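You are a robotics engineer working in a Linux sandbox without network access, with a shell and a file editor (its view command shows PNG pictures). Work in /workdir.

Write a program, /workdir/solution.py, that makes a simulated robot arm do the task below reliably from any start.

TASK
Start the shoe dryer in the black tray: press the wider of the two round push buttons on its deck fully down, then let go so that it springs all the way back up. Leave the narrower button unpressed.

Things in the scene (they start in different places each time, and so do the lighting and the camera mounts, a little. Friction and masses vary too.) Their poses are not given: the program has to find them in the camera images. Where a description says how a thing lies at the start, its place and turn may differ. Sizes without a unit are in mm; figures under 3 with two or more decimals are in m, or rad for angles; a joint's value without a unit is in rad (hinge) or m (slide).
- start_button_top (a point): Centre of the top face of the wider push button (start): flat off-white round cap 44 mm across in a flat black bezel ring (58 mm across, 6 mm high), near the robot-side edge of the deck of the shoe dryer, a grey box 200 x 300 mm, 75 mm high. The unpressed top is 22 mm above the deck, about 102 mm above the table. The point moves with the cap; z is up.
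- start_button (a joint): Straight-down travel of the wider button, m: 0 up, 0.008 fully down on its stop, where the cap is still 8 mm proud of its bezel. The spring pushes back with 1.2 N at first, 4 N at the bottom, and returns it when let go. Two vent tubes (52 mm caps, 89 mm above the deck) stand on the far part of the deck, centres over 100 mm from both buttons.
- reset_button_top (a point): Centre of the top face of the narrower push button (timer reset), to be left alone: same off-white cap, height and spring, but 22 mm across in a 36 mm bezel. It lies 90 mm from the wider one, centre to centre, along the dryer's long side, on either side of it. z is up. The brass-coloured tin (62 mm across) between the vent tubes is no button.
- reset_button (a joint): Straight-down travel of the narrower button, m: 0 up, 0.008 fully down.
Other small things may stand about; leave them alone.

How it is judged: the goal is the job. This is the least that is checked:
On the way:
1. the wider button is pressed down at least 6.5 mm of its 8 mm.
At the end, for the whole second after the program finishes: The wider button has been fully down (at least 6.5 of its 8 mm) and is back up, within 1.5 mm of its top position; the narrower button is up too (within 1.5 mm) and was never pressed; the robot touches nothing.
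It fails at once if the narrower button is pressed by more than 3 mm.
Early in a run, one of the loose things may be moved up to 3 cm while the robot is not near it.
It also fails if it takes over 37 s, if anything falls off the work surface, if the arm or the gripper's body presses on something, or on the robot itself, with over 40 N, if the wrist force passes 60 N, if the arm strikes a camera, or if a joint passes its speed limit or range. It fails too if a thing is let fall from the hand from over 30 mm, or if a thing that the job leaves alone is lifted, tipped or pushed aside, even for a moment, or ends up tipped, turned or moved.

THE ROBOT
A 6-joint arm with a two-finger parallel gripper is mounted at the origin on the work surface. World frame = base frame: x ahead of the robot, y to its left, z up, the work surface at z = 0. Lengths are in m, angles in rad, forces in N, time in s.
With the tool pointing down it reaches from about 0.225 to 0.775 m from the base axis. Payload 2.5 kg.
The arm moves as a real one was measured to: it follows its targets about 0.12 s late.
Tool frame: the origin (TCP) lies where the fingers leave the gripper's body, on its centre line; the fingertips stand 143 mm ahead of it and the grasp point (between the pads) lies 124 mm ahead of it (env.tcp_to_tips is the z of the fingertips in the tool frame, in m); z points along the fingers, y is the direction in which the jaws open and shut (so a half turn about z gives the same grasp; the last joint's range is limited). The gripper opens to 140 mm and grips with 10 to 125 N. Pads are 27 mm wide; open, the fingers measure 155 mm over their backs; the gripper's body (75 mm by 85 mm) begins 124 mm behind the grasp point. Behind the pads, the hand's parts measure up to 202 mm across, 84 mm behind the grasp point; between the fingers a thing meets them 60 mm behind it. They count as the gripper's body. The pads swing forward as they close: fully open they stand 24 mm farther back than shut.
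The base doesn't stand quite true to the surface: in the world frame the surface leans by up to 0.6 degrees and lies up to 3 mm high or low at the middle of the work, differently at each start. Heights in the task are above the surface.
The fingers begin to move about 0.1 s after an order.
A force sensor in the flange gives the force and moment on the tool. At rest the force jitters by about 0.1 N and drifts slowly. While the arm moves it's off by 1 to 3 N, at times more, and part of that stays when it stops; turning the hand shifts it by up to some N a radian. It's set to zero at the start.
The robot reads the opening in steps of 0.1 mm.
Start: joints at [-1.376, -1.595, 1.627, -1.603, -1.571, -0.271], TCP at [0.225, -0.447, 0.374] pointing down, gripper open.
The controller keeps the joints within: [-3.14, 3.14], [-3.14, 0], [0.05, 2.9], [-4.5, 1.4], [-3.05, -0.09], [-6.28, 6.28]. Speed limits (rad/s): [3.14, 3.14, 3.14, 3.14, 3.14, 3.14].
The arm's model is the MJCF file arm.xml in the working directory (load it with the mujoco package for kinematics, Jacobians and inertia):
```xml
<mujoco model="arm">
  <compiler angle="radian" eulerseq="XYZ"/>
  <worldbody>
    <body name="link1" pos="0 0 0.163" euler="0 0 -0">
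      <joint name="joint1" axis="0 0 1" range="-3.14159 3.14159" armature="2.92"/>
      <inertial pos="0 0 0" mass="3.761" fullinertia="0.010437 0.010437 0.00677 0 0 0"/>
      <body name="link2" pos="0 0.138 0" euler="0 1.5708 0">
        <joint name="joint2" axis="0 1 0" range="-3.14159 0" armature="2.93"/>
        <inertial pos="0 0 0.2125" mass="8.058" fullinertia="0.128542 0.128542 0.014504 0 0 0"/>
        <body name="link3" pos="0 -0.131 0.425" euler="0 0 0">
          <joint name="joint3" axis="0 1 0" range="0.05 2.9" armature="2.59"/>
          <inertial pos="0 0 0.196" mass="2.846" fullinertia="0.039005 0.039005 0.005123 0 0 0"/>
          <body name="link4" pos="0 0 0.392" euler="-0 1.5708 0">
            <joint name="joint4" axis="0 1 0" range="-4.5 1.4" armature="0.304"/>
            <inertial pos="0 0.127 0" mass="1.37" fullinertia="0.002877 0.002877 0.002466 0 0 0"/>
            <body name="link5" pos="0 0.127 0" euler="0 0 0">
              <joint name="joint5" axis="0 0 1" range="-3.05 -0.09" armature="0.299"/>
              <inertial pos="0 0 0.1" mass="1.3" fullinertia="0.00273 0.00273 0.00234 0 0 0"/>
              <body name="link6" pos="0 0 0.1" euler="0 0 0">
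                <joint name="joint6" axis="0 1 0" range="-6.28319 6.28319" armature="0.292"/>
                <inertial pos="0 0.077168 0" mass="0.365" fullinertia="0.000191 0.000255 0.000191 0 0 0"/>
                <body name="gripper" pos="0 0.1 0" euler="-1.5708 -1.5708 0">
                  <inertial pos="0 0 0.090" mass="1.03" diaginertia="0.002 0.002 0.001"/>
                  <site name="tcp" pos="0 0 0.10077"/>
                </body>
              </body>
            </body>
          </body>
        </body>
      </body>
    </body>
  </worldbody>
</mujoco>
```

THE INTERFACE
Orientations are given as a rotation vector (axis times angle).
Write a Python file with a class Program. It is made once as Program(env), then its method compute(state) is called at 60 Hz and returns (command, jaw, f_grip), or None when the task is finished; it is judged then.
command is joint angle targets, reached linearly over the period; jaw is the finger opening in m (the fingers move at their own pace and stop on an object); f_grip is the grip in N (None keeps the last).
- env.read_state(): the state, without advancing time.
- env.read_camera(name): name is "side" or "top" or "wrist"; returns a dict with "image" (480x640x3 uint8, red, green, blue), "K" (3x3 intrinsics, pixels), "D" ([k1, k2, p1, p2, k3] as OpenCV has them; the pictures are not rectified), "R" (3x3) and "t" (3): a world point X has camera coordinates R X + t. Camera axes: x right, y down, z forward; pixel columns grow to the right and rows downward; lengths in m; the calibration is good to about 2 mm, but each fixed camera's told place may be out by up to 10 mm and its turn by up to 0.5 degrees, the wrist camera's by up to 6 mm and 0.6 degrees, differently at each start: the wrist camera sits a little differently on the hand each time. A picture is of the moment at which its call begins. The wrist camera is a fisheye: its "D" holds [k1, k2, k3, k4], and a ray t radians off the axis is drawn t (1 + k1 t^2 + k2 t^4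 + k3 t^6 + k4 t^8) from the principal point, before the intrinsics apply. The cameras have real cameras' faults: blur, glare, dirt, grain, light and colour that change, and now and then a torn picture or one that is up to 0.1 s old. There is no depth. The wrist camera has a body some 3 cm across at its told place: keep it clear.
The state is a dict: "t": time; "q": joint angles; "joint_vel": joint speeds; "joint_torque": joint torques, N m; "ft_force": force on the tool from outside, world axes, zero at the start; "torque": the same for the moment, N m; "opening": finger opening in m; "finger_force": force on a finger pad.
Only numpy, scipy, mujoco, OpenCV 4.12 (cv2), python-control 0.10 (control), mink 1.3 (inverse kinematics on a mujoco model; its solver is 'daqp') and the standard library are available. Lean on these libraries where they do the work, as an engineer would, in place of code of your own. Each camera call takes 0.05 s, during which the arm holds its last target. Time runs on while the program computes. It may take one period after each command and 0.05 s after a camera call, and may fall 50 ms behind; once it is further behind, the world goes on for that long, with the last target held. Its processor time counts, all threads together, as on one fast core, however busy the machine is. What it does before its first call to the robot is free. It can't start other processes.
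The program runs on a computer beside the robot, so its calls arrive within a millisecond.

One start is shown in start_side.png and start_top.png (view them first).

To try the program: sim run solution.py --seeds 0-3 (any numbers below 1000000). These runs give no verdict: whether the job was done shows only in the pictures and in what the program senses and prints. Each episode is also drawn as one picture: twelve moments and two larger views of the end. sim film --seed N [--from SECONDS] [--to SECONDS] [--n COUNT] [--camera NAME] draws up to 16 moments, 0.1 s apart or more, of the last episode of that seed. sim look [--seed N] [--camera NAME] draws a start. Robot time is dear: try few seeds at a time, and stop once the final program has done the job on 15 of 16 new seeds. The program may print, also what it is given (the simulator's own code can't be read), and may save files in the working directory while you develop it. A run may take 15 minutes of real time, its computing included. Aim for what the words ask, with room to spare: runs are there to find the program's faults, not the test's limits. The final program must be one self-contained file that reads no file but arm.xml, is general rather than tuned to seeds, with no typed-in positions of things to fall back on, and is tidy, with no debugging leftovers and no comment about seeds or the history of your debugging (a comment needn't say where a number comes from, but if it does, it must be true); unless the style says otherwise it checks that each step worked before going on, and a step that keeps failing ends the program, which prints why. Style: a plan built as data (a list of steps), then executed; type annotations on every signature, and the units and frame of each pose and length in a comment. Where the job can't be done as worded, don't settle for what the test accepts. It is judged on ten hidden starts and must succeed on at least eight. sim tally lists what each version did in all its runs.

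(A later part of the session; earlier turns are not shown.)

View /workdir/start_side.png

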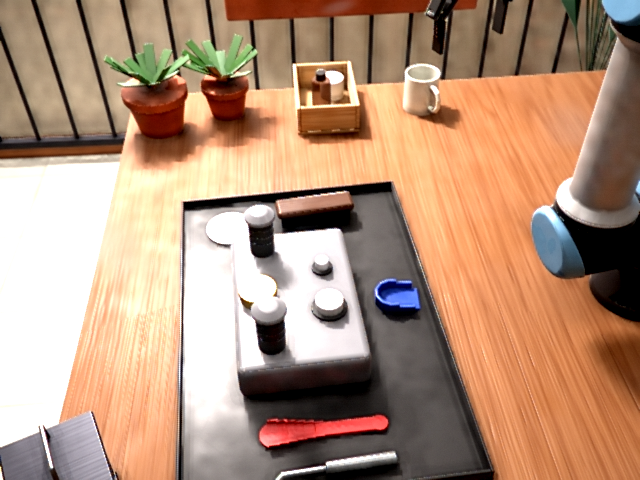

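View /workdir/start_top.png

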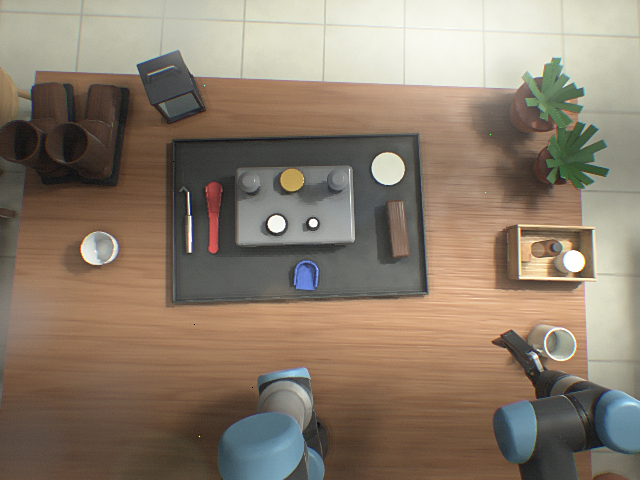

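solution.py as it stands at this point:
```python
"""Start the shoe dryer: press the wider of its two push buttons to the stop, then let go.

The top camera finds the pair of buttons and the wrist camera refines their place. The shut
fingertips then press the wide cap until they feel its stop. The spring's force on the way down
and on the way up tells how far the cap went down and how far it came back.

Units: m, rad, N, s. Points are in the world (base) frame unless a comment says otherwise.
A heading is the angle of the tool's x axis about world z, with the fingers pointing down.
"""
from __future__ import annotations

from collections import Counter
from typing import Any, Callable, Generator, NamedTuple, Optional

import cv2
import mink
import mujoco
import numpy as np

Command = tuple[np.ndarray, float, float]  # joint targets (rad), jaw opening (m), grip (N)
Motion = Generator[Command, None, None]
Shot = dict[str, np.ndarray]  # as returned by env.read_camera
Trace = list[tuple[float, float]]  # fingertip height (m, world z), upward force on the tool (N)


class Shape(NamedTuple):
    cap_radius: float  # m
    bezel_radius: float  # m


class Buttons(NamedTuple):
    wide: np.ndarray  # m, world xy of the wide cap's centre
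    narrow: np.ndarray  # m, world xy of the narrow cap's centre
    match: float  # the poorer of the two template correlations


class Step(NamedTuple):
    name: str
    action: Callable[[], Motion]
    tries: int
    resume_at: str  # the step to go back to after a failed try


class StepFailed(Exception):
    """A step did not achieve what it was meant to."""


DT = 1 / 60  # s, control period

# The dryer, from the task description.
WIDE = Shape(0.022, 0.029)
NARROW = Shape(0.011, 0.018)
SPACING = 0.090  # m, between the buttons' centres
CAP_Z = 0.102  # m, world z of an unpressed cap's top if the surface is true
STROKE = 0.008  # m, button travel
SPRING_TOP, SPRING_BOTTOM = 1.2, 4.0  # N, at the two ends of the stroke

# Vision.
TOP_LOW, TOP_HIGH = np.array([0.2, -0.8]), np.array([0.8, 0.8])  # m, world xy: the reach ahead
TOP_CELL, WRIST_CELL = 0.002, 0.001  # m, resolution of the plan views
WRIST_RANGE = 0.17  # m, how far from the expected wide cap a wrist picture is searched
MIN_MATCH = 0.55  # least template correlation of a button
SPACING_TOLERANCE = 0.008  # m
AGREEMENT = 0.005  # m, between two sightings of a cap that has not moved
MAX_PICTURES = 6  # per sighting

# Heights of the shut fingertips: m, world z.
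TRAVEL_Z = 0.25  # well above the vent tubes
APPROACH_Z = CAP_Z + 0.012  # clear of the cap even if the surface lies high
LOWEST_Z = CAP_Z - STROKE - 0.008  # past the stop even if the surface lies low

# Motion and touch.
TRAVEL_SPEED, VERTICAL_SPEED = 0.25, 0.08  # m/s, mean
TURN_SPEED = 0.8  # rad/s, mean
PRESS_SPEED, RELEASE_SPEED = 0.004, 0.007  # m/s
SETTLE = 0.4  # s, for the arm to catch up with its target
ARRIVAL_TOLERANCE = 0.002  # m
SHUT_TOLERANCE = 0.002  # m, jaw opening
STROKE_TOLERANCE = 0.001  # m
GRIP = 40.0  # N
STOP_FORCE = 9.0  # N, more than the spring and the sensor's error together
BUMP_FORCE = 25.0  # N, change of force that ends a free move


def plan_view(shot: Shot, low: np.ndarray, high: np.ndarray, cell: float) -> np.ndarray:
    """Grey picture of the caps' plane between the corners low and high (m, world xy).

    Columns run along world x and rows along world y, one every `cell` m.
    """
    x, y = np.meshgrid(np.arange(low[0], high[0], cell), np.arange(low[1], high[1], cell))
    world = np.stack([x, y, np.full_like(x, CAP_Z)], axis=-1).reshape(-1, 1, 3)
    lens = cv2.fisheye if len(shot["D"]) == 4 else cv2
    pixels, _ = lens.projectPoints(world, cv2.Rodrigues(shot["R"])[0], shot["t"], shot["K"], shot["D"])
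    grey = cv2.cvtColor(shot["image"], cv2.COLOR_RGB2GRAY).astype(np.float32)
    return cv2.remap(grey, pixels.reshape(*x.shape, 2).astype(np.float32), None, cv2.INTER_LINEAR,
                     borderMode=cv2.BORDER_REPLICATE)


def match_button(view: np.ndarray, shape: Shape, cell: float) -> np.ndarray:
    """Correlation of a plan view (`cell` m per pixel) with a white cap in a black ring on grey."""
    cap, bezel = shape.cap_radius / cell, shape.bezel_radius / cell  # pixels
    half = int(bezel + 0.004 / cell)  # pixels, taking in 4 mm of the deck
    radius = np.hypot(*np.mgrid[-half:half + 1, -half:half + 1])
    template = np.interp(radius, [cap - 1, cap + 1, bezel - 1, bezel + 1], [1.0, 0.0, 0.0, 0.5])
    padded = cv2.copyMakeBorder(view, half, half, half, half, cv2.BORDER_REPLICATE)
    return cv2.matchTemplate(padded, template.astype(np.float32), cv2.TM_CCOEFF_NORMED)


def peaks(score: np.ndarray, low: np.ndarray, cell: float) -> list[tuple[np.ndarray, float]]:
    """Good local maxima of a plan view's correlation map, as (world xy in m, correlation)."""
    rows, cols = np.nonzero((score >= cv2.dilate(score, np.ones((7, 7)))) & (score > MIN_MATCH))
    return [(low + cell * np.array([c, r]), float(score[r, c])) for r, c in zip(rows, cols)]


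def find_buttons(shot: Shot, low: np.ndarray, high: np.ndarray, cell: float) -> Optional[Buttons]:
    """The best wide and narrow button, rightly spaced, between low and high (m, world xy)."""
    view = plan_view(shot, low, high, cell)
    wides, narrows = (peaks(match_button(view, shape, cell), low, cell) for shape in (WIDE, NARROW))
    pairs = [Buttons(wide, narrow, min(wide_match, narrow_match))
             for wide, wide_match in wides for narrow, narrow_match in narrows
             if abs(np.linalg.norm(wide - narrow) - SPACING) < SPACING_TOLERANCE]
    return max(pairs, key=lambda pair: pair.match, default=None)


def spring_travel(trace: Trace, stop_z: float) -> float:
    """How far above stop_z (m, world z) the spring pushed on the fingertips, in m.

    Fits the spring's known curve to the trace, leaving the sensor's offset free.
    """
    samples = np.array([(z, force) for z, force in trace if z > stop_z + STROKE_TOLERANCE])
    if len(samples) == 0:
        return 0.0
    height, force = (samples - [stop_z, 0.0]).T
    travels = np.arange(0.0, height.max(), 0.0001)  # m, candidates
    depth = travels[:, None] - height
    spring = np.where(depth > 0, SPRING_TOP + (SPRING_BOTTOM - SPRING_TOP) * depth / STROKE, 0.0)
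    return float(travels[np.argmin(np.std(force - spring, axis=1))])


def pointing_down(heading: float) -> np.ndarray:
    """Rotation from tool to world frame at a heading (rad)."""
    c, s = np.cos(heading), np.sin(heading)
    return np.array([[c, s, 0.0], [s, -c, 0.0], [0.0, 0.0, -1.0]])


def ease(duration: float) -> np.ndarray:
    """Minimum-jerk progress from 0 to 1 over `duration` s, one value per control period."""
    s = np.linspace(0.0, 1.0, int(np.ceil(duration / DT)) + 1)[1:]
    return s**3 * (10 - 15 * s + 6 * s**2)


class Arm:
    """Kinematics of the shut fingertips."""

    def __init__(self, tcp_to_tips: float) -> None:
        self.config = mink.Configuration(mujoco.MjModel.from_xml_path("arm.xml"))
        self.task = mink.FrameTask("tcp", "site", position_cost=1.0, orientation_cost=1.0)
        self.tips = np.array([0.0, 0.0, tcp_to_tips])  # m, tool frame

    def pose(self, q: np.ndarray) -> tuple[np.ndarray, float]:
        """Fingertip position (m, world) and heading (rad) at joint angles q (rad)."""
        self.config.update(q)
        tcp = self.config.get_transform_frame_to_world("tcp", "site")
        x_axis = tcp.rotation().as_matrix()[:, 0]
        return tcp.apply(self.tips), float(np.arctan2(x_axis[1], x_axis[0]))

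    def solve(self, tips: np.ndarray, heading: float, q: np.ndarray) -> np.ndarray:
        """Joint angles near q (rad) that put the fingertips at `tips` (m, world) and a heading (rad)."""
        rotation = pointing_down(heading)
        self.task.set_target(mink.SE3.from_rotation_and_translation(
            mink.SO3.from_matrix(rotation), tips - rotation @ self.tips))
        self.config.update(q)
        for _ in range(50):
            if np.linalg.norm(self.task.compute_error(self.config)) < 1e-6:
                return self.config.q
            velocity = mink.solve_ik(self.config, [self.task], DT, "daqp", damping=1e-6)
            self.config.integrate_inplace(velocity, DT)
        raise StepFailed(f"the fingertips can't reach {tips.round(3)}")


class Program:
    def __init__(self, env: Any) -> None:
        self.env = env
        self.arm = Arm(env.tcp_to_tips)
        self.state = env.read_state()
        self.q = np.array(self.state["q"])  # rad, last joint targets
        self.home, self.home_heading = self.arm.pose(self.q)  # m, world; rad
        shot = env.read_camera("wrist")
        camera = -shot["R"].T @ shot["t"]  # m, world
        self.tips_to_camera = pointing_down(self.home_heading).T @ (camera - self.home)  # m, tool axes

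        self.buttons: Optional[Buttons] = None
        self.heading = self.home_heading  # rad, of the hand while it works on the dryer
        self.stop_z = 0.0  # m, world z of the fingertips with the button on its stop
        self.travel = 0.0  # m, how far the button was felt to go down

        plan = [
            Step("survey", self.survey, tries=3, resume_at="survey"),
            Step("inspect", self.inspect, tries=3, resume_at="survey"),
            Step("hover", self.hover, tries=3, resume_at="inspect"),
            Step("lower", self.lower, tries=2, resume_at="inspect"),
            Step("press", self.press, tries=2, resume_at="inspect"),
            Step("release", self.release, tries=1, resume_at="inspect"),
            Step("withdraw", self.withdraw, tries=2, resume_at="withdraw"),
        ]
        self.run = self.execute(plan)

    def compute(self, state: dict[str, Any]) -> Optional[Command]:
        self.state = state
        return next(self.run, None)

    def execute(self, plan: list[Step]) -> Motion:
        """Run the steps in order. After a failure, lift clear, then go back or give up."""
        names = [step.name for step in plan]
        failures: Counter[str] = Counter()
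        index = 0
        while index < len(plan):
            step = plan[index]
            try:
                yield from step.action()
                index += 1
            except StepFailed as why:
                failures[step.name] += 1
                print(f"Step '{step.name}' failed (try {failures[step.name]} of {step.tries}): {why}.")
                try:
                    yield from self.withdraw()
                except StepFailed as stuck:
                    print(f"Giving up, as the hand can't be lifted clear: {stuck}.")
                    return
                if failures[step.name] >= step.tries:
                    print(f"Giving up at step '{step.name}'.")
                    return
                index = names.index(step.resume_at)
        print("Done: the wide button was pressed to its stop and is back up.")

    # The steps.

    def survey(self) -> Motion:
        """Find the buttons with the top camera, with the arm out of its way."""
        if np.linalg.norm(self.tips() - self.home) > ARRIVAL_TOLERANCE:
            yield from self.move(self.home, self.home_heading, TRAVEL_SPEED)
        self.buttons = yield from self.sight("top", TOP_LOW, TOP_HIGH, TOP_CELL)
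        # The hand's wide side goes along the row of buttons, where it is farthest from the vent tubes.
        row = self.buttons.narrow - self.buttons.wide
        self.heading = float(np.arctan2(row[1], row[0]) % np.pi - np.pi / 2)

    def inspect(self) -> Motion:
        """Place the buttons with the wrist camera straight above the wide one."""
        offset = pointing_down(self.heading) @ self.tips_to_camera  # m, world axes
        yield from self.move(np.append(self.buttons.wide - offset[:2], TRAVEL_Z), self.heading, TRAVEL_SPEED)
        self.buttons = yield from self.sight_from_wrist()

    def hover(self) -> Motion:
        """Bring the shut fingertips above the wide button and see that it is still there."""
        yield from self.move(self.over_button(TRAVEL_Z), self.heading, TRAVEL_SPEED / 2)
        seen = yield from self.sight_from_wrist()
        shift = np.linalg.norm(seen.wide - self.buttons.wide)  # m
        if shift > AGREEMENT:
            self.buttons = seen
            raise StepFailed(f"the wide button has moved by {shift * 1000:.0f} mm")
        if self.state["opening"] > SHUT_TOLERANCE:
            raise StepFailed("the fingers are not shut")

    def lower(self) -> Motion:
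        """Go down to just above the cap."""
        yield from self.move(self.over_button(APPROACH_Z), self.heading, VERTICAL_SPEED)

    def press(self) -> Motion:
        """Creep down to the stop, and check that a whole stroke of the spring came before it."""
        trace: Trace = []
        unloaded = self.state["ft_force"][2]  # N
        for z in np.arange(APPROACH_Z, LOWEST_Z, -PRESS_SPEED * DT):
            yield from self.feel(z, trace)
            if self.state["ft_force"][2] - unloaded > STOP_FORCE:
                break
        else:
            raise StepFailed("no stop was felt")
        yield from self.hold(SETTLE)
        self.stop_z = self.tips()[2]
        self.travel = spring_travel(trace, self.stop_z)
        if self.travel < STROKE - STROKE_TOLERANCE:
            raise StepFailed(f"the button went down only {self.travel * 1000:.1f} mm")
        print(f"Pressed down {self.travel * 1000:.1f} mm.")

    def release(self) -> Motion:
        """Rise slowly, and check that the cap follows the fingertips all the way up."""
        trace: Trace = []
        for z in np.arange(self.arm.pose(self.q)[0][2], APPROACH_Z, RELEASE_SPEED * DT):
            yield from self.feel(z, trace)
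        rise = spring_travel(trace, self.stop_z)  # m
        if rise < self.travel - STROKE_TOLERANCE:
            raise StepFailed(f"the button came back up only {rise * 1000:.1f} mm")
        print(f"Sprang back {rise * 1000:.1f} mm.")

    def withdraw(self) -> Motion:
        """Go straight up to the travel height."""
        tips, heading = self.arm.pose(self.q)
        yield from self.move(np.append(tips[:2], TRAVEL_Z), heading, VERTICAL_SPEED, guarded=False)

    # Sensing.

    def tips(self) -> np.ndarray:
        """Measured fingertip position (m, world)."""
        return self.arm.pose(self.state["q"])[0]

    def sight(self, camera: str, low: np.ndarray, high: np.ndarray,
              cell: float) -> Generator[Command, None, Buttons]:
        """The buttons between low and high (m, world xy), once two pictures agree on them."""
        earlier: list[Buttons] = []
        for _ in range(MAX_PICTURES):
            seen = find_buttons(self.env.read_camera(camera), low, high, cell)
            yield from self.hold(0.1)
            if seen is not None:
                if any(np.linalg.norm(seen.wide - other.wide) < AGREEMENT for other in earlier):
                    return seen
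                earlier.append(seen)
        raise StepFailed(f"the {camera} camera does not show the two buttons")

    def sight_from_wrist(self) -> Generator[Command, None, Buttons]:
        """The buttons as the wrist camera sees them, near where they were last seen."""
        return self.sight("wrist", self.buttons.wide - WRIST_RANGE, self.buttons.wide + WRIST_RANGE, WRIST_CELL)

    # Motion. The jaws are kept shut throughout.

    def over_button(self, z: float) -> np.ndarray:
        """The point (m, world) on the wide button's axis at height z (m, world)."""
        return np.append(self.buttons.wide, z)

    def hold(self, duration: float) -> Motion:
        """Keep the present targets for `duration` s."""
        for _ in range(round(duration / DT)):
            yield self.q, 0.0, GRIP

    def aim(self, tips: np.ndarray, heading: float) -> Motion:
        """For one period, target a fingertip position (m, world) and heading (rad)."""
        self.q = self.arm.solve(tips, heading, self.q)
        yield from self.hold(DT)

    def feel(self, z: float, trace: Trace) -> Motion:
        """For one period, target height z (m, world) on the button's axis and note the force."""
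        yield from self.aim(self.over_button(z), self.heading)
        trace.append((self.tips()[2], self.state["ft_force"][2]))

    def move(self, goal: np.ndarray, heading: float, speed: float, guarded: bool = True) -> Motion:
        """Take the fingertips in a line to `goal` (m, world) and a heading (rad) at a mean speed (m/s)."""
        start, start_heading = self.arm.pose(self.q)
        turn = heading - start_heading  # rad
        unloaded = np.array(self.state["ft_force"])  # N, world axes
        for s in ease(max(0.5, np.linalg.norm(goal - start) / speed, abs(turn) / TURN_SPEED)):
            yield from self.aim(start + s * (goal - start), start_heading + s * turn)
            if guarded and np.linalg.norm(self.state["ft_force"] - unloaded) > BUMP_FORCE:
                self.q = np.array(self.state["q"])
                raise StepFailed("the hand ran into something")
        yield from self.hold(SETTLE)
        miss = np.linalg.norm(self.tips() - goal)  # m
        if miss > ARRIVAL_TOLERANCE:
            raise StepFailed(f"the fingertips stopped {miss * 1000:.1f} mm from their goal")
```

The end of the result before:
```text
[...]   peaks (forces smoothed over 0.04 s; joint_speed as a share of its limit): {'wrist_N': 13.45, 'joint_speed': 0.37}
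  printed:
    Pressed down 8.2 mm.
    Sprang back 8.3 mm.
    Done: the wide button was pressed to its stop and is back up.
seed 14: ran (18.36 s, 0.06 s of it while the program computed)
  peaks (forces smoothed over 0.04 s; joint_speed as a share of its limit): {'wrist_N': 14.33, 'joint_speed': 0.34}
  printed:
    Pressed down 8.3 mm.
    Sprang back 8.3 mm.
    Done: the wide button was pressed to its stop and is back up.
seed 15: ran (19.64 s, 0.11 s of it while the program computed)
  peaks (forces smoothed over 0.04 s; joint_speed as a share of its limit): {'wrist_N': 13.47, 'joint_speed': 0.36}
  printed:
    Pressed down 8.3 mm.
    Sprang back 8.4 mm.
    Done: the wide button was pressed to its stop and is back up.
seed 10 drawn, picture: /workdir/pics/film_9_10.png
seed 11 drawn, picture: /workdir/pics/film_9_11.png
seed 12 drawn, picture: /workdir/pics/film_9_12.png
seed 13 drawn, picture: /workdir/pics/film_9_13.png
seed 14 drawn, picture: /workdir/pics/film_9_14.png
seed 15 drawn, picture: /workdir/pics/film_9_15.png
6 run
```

```bash
cd /workdir; cat > an3.py <<'E'
import solution as S,pickle,glob,cv2,numpy as np,sys
A=S.Arm(.1431);out=[];rng=np.random.default_rng(0)
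for f in sorted(glob.glob('data/r*')):
    log,shots=pickle.load(open(f,'rb'))
    b=None;txt=[]
    for n,t,c in shots[1:-1]:
        r=S.find_buttons(c,S.TOP_LOW,S.TOP_HIGH,.002) if n=='top' else S.find_buttons(c,b.wide-.17,b.wide+.17,.001)
        b=r or b; txt.append(f'{n[0]}{t:.1f} '+(f'{(r.wide*1e3).round()} {r.match:.2f}' if r else 'None'))
    print(' | '.join(txt))
    Z=np.array([A.pose(s['q'])[0][2] for s,c in log]);F=np.array([s['ft_force'] for s,c in log]);k=np.argmax(Z<.115)
    print('   stop z',Z.min().round(4),'max free F',np.linalg.norm(F[:k],axis=1).max().round(1))
    out.append(np.vstack([shots[-2][2]['image'][60:380,160:480,::-1],shots[-1][2]['image'][60:380,160:480,::-1]]))
cv2.imwrite('m.png',np.hstack(out))
# fault cases for the force fit
z=np.arange(.094,.114,.0001)
for top in (0,.003,.006,.008):
    d=.094+top-z; print(top,S.spring_travel(list(zip(z,np.where(d>0,1.2+350*(d+.008-top),0)+rng.normal(1,.25,len(z)))),.094))
E
python an3.py
```

View /workdir/m.png

```text
t0.1 [530.  52.] 0.94 | t0.3 [530.  52.] 0.94 | w3.1 [532.  49.] 0.87 | w3.2 [532.  49.] 0.88 | w4.5 [532.  49.] 0.82 | w4.6 [532.  49.] 0.79
   stop z 0.095 max free F 5.1
t0.1 [582. -88.] 0.87 | t0.3 [582. -88.] 0.86 | w2.7 [581. -82.] 0.91 | w2.9 [581. -82.] 0.91 | w4.1 [582. -82.] 0.89 | w4.2 [582. -82.] 0.89
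   stop z 0.0951 max free F 4.4
t0.1 [606. 138.] 0.92 | t0.3 [606. 138.] 0.92 | w3.5 [598. 130.] 0.77 | w3.6 [598. 130.] 0.78 | w4.8 [598. 130.] 0.70 | w4.9 [598. 130.] 0.70
   stop z 0.0944 max free F 6.0
t0.1 [430. 174.] 0.87 | t0.3 [430. 174.] 0.79 | w3.4 [437. 174.] 0.80 | w3.5 [437. 174.] 0.80 | w4.8 [439. 174.] 0.77 | w4.9 [439. 174.] 0.76
   stop z 0.0904 max free F 5.2
t0.1 [560. -34.] 0.90 | t0.2 [560. -34.] 0.93 | w2.7 [561. -44.] 0.90 | w2.8 [561. -44.] 0.89 | w4.0 [562. -43.] 0.81 | w4.1 [562. -43.] 0.81
   stop z 0.0942 max free F 4.4
t0.1 [574.  22.] 0.92 | t0.3 [574.  22.] 0.92 | w3.1 [574.  25.] 0.91 | w3.2 [574.  25.] 0.91 | w4.4 [575.  25.] 0.83 | w4.5 [575.  25.] 0.83
   stop z 0.092 max free F 6.1
0 0.0
0.003 0.0033
0.006 0.0063
0.008 0.008
```

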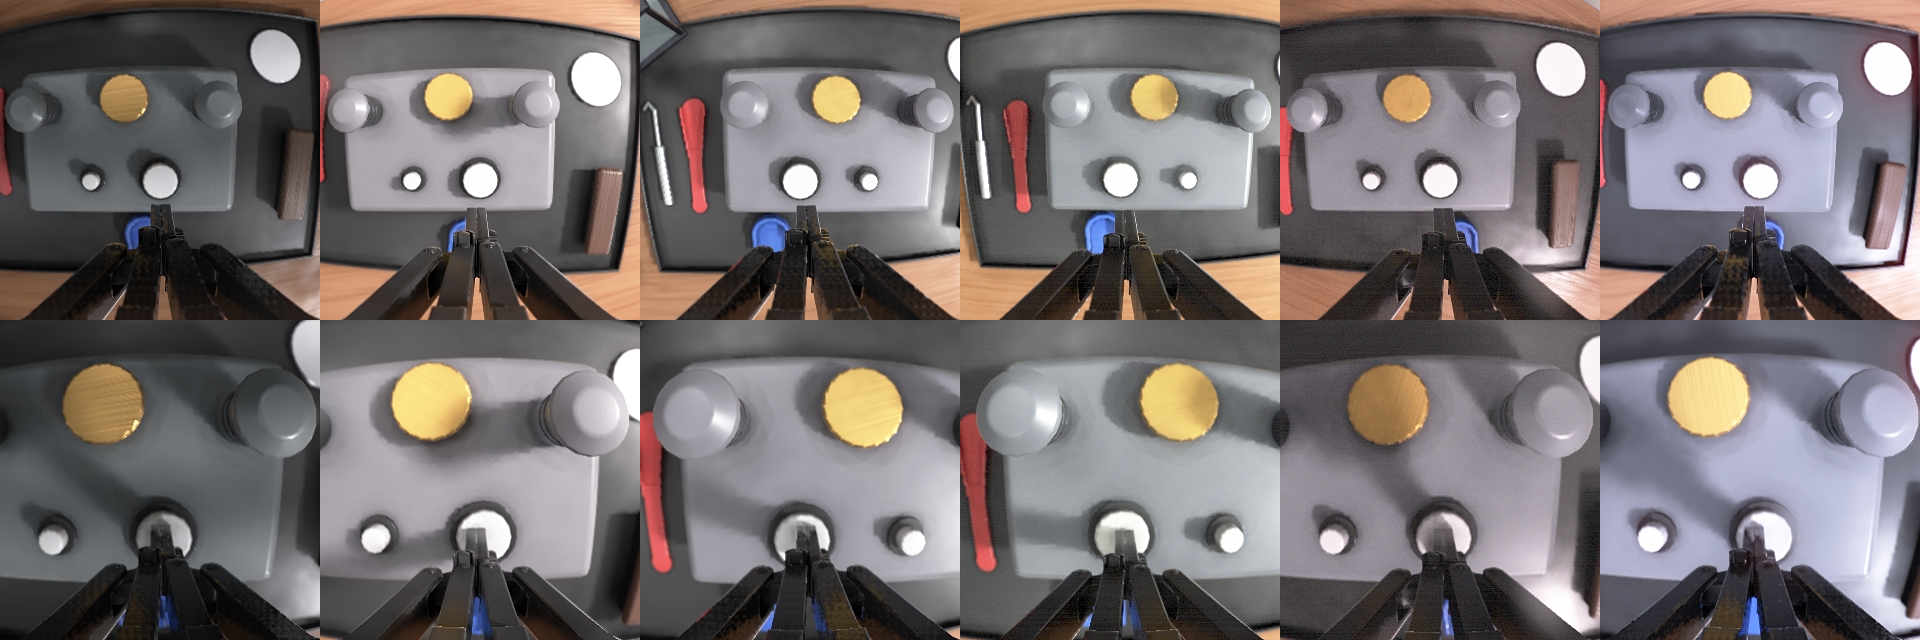

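```bash
cd /workdir; python - <<'E'
import solution as S,pickle,glob,numpy as np
A=S.Arm(.1431)
for f in sorted(glob.glob('data/r*')):
    log,shots=pickle.load(open(f,'rb'))
    T=np.array([s['t'] for s,c in log]);d=np.diff(T)
    Z=np.array([A.pose(s['q'])[0][2] for s,c in log])
    print(len(T),T[-1].round(2),[(float(T[i].round(2)),float(d[i].round(3))) for i in np.nonzero(d>.02)[0]],T[Z.argmin()].round(2))
E
```

View /workdir/pics/film_9_11.png

```text
1002 17.2 [(0.05, 0.183), (0.32, 0.067), (3.1, 0.067), (3.25, 0.067), (4.45, 0.067), (4.6, 0.067), (12.2, 0.067)] 12.2
976 16.79 [(0.05, 0.15), (0.28, 0.125), (2.74, 0.067), (2.89, 0.067), (4.08, 0.067), (4.22, 0.067), (11.81, 0.067)] 11.78
1041 17.81 [(0.05, 0.142), (0.28, 0.067), (3.49, 0.067), (3.64, 0.067), (4.78, 0.067), (4.92, 0.067), (12.71, 0.067)] 12.48
1129 19.3 [(0.05, 0.167), (0.3, 0.067), (3.38, 0.067), (3.53, 0.067), (4.78, 0.067), (4.93, 0.067), (13.67, 0.067)] 13.47
997 17.06 [(0.05, 0.067), (0.2, 0.125), (2.66, 0.067), (2.81, 0.067), (3.98, 0.067), (4.12, 0.067), (11.94, 0.067)] 11.69
1071 18.34 [(0.05, 0.125), (0.26, 0.117), (3.06, 0.067), (3.21, 0.067), (4.39, 0.067), (4.54, 0.067), (12.91, 0.067)] 12.76
```

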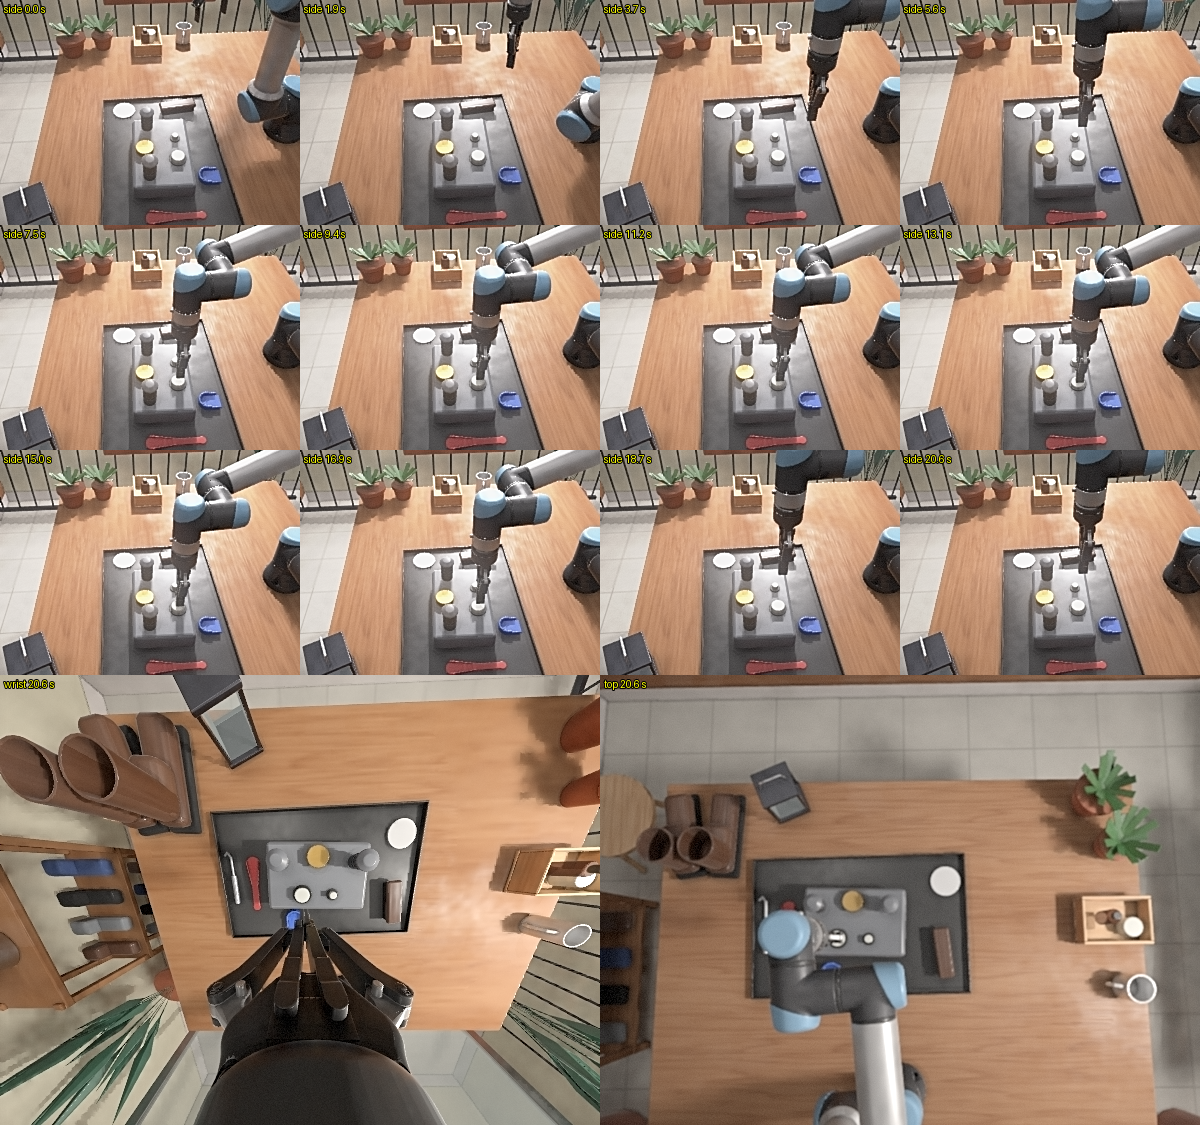

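```bash
cd /workdir; sed -i 's/^MIN_MATCH = 0.55/MIN_MATCH = 0.5/; s/^LOWEST_Z = CAP_Z - STROKE - 0.008/LOWEST_Z = CAP_Z - STROKE - 0.010/' solution.py
cat solution.py - > fault.py <<'E'

_lower = Program.lower
def _bad(self):
    if not hasattr(self, "spoilt"):
        self.spoilt = True
        b = self.buttons
        self.buttons = b._replace(wide=b.wide + (b.wide - b.narrow) * 0.42)
        yield from self.move(self.over_button(TRAVEL_Z), self.heading, 0.1)
    yield from _lower(self)
Program.lower = _bad
E
sim run fault.py --seeds 12
```

```text
seed 12: ran (33.92 s, 0.12 s of it while the program computed)
  peaks (forces smoothed over 0.04 s; joint_speed as a share of its limit): {'wrist_N': 14.34, 'joint_speed': 0.38}
  printed:
    Step 'press' failed (try 1 of 2): the button went down only 0.0 mm.
    Pressed down 8.4 mm.
    Sprang back 8.4 mm.
    Done: the wide button was pressed to its stop and is back up.
seed 12 drawn, picture: /workdir/pics/film_10_12.png
1 run
```

```bash
cd /workdir; sim run solution.py --seeds 100-107 | grep -v drawn
```

```text
seed 100: ran (19.13 s, 0.25 s of it while the program computed)
  peaks (forces smoothed over 0.04 s; joint_speed as a share of its limit): {'wrist_N': 14.57, 'joint_speed': 0.34}
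  printed:
    Pressed down 8.3 mm.
    Sprang back 8.3 mm.
    Done: the wide button was pressed to its stop and is back up.
seed 101: ran (19.09 s, 0.24 s of it while the program computed)
  peaks (forces smoothed over 0.04 s; joint_speed as a share of its limit): {'wrist_N': 13.32, 'joint_speed': 0.33}
  printed:
    Pressed down 8.4 mm.
    Sprang back 8.4 mm.
    Done: the wide button was pressed to its stop and is back up.
seed 102: ran (19.14 s, 0.21 s of it while the program computed)
  peaks (forces smoothed over 0.04 s; joint_speed as a share of its limit): {'wrist_N': 14.66, 'joint_speed': 0.34}
  printed:
    Pressed down 8.3 mm.
    Sprang back 8.3 mm.
    Done: the wide button was pressed to its stop and is back up.
seed 103: ran (19.45 s, 0.18 s of it while the program computed)
  peaks (forces smoothed over 0.04 s; joint_speed as a share of its limit): {'wrist_N': 14.49, 'joint_speed': 0.34}
  printed:
    Pressed down 8.3 mm.
    Sprang back 8.3 mm.
    Done: the wide button was pressed to its stop and is back up.
seed 104: ran (19.21 s, 0.07 s of it while the program computed)
  peaks (forces smoothed over 0.04 s; joint_speed as a share of its limit): {'wrist_N': 13.27, 'joint_speed': 0.37}
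  printed:
    Pressed down 8.3 mm.
    Sprang back 8.3 mm.
    Done: the wide button was pressed to its stop and is back up.
seed 105: ran (17.71 s, 0.06 s of it while the program computed)
  peaks (forces smoothed over 0.04 s; joint_speed as a share of its limit): {'wrist_N': 13.3, 'joint_speed': 0.36}
  printed:
    Pressed down 8.3 mm.
    Sprang back 8.3 mm.
    Done: the wide button was pressed to its stop and is back up.
seed 106: ran (18.61 s, 0.14 s of it while the program computed)
  peaks (forces smoothed over 0.04 s; joint_speed as a share of its limit): {'wrist_N': 14.32, 'joint_speed': 0.3}
  printed:
    Pressed down 8.4 mm.
    Sprang back 8.4 mm.
    Done: the wide button was pressed to its stop and is back up.
seed 107: ran (18.44 s, 0.09 s of it while the program computed)
  peaks (forces smoothed over 0.04 s; joint_speed as a share of its limit): {'wrist_N': 14.58, 'joint_speed': 0.34}
  printed:
    Pressed down 7.9 mm.
    Sprang back 8.3 mm.
    Done: the wide button was pressed to its stop and is back up.
8 run
```

```bash
cd /workdir; sim run solution.py --seeds 108-115 | grep -v drawn; sim tally; python -c "
import cv2,glob,numpy as np
t=[]
for s in range(100,116):
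    im=cv2.imread(glob.glob(f'pics/film_*_{s}.png')[0])
    t.append(np.hstack([im[0:225,0:300],im[225:450,900:1200],im[450:675,900:1200]]))
cv2.imwrite('m.png',np.hstack([np.vstack(t[:8]),np.vstack(t[8:])]))"
```

View /workdir/m.png

```text
seed 108: ran (17.68 s, 0.17 s of it while the program computed)
  peaks (forces smoothed over 0.04 s; joint_speed as a share of its limit): {'wrist_N': 13.04, 'joint_speed': 0.36}
  printed:
    Pressed down 8.3 mm.
    Sprang back 8.3 mm.
    Done: the wide button was pressed to its stop and is back up.
seed 109: ran (17.76 s, 0.14 s of it while the program computed)
  peaks (forces smoothed over 0.04 s; joint_speed as a share of its limit): {'wrist_N': 13.54, 'joint_speed': 0.35}
  printed:
    Pressed down 8.4 mm.
    Sprang back 8.3 mm.
    Done: the wide button was pressed to its stop and is back up.
seed 110: ran (18.37 s, 0.14 s of it while the program computed)
  peaks (forces smoothed over 0.04 s; joint_speed as a share of its limit): {'wrist_N': 13.21, 'joint_speed': 0.34}
  printed:
    Pressed down 8.3 mm.
    Sprang back 8.4 mm.
    Done: the wide button was pressed to its stop and is back up.
seed 111: ran (17.62 s, 0.07 s of it while the program computed)
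  peaks (forces smoothed over 0.04 s; joint_speed as a share of its limit): {'wrist_N': 14.21, 'joint_speed': 0.35}
  printed:
    Pressed down 8.3 mm.
    Sprang back 8.3 mm.
    Done: the wide button was pressed to its stop and is back up.
seed 112: ran (20.35 s, 0.08 s of it while the program computed)
  peaks (forces smoothed over 0.04 s; joint_speed as a share of its limit): {'wrist_N': 14.15, 'joint_speed': 0.4}
  printed:
    Pressed down 8.3 mm.
    Sprang back 8.4 mm.
    Done: the wide button was pressed to its stop and is back up.
seed 113: ran (17.41 s, 0.06 s of it while the program computed)
  peaks (forces smoothed over 0.04 s; joint_speed as a share of its limit): {'wrist_N': 13.56, 'joint_speed': 0.34}
  printed:
    Pressed down 8.3 mm.
    Sprang back 8.3 mm.
    Done: the wide button was pressed to its stop and is back up.
seed 114: ran (18.62 s, 0.16 s of it while the program computed)
  peaks (forces smoothed over 0.04 s; joint_speed as a share of its limit): {'wrist_N': 14.8, 'joint_speed': 0.32}
  printed:
    Pressed down 7.9 mm.
    Sprang back 8.4 mm.
    Done: the wide button was pressed to its stop and is back up.
seed 115: ran (19.04 s, 0.14 s of it while the program computed)
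  peaks (forces smoothed over 0.04 s; joint_speed as a share of its limit): {'wrist_N': 14.22, 'joint_speed': 0.35}
  printed:
    Pressed down 8.3 mm.
    Sprang back 8.3 mm.
    Done: the wide button was pressed to its stop and is back up.
8 run
version 1, probe.py: 1 runs, on seeds 1; peak wrist force 0 N, highest fall 0 mm, largest shift of a thing to be left alone 0 mm
version 2, dev.py: 2 runs, on seeds 1-2; peak wrist force 15 N, highest fall 0 mm, largest shift of a thing to be left alone 0 mm
version 3, dev.py: 6 runs, on seeds 10-15; peak wrist force 15 N, highest fall 0 mm, largest shift of a thing to be left alone 0 mm
version 4, fault.py: 1 runs, on seeds 12; peak wrist force 14 N, highest fall 0 mm, largest shift of a thing to be left alone 0 mm
version 5, solution.py as it stands: 16 runs, on seeds 100-115; peak wrist force 15 N, highest fall 0 mm, largest shift of a thing to be left alone 0 mm
```

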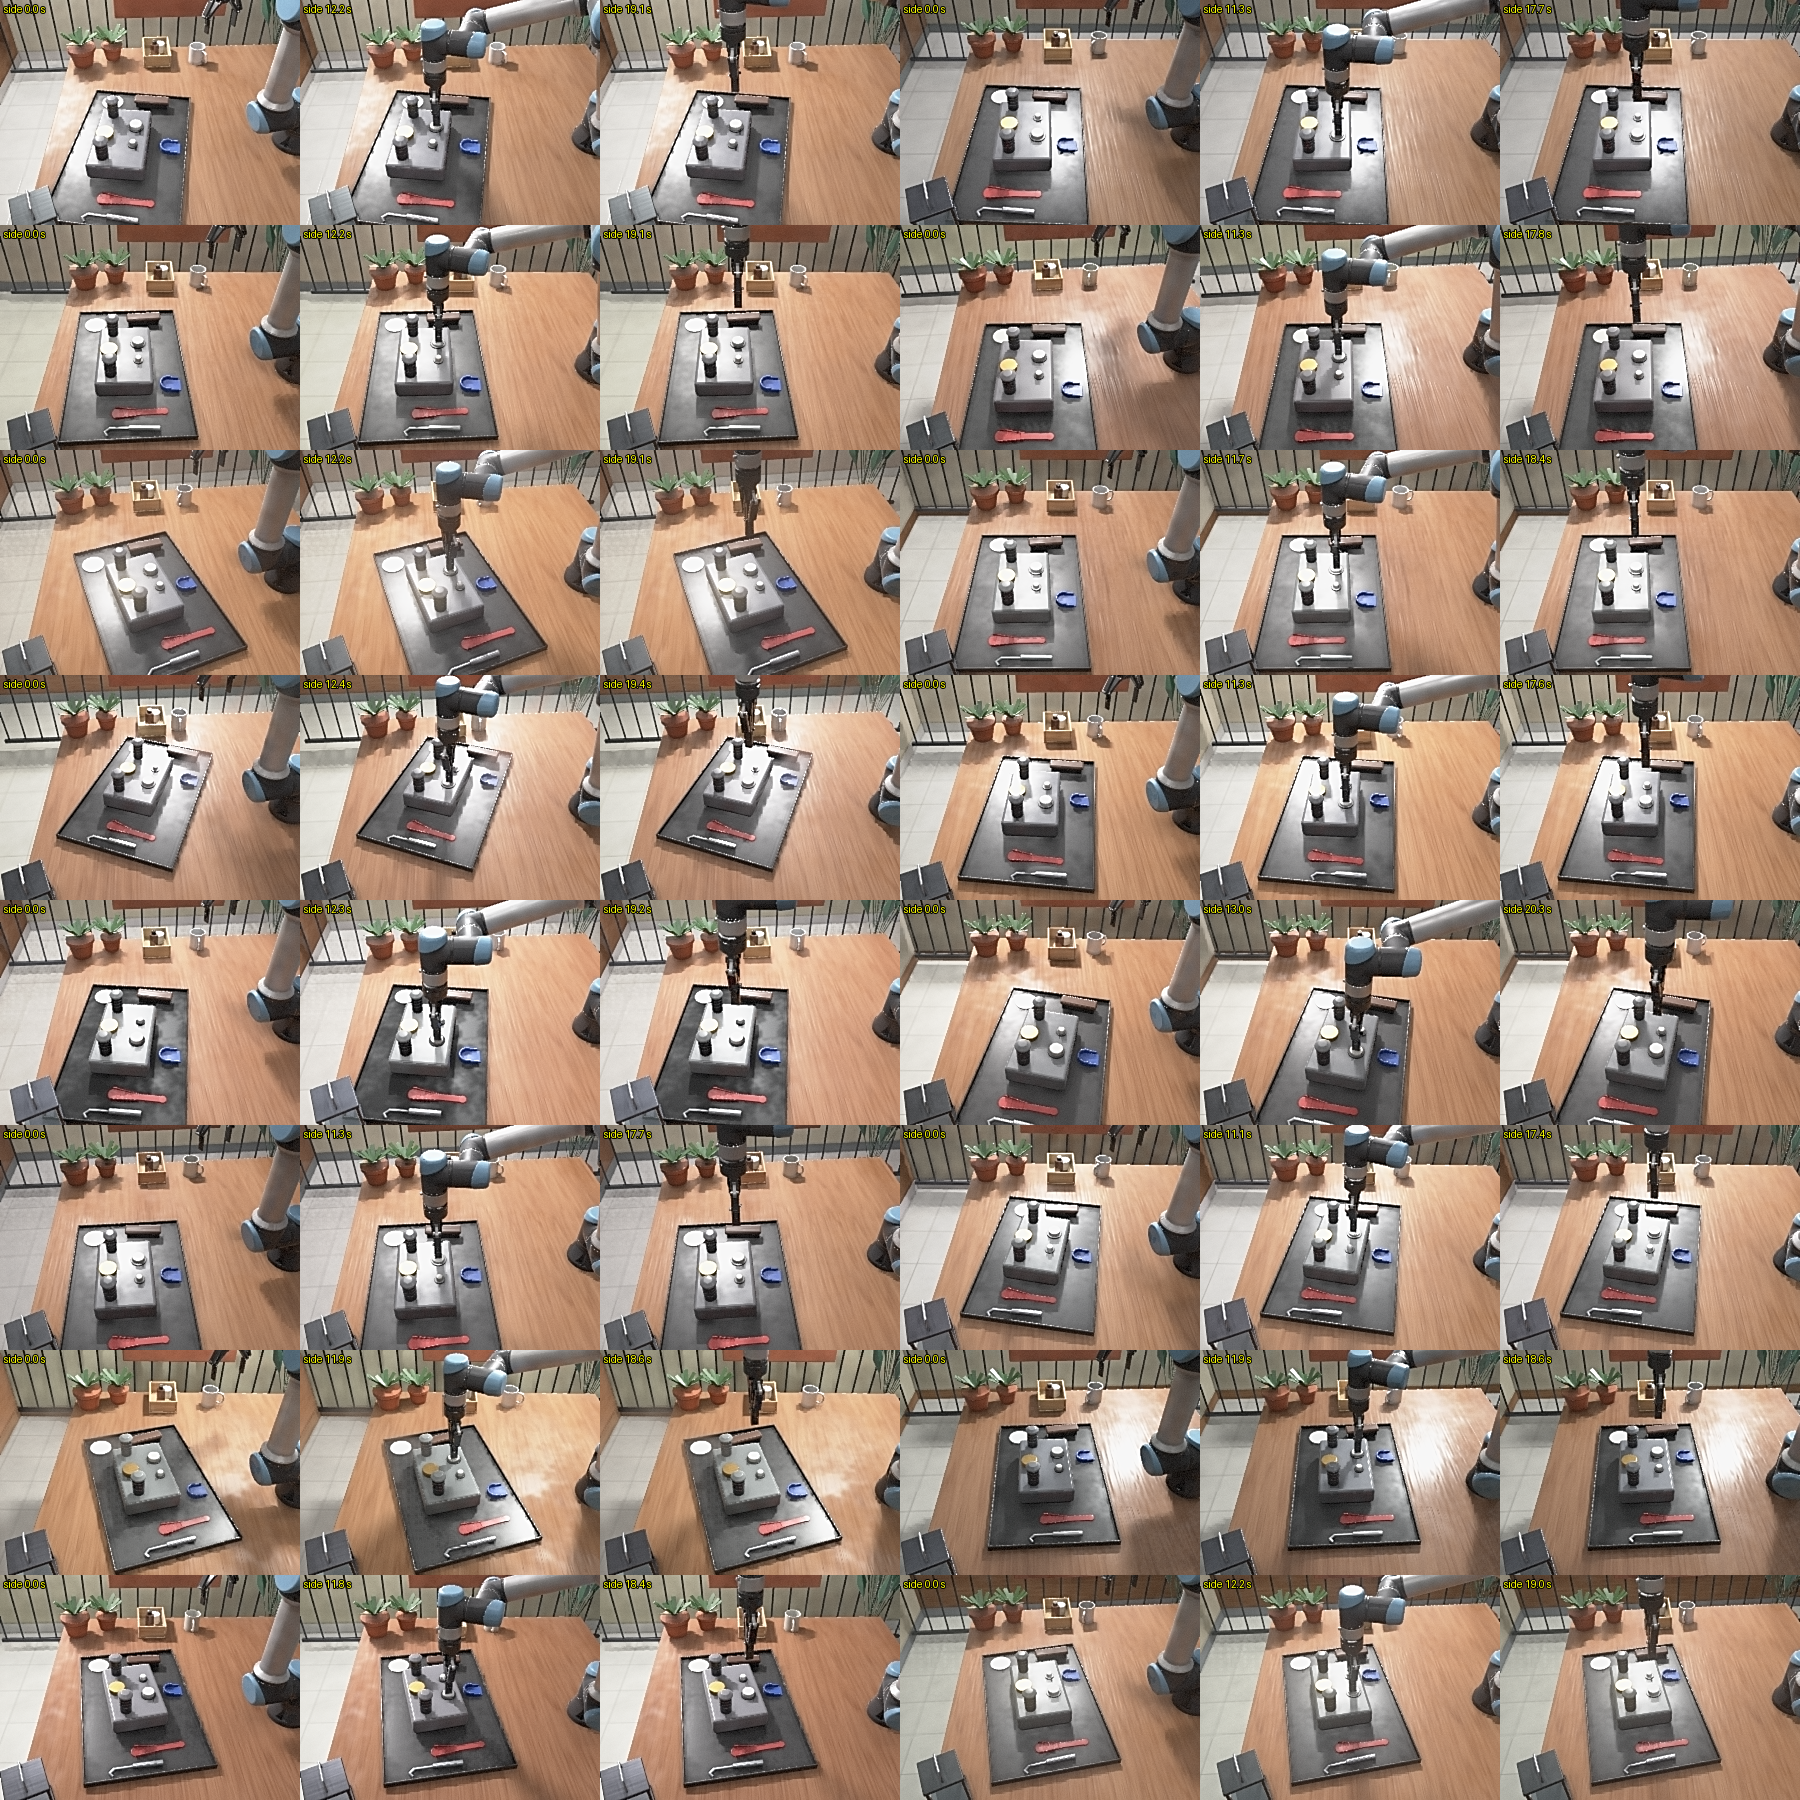

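```bash
cd /workdir; rm -rf data __pycache__ an*.py det.py dev.py fault.py mk.py probe.py t.py tail.txt m.png; ls
```

```text
arm.xml
pics
solution.py
start_side.png
start_top.png
```

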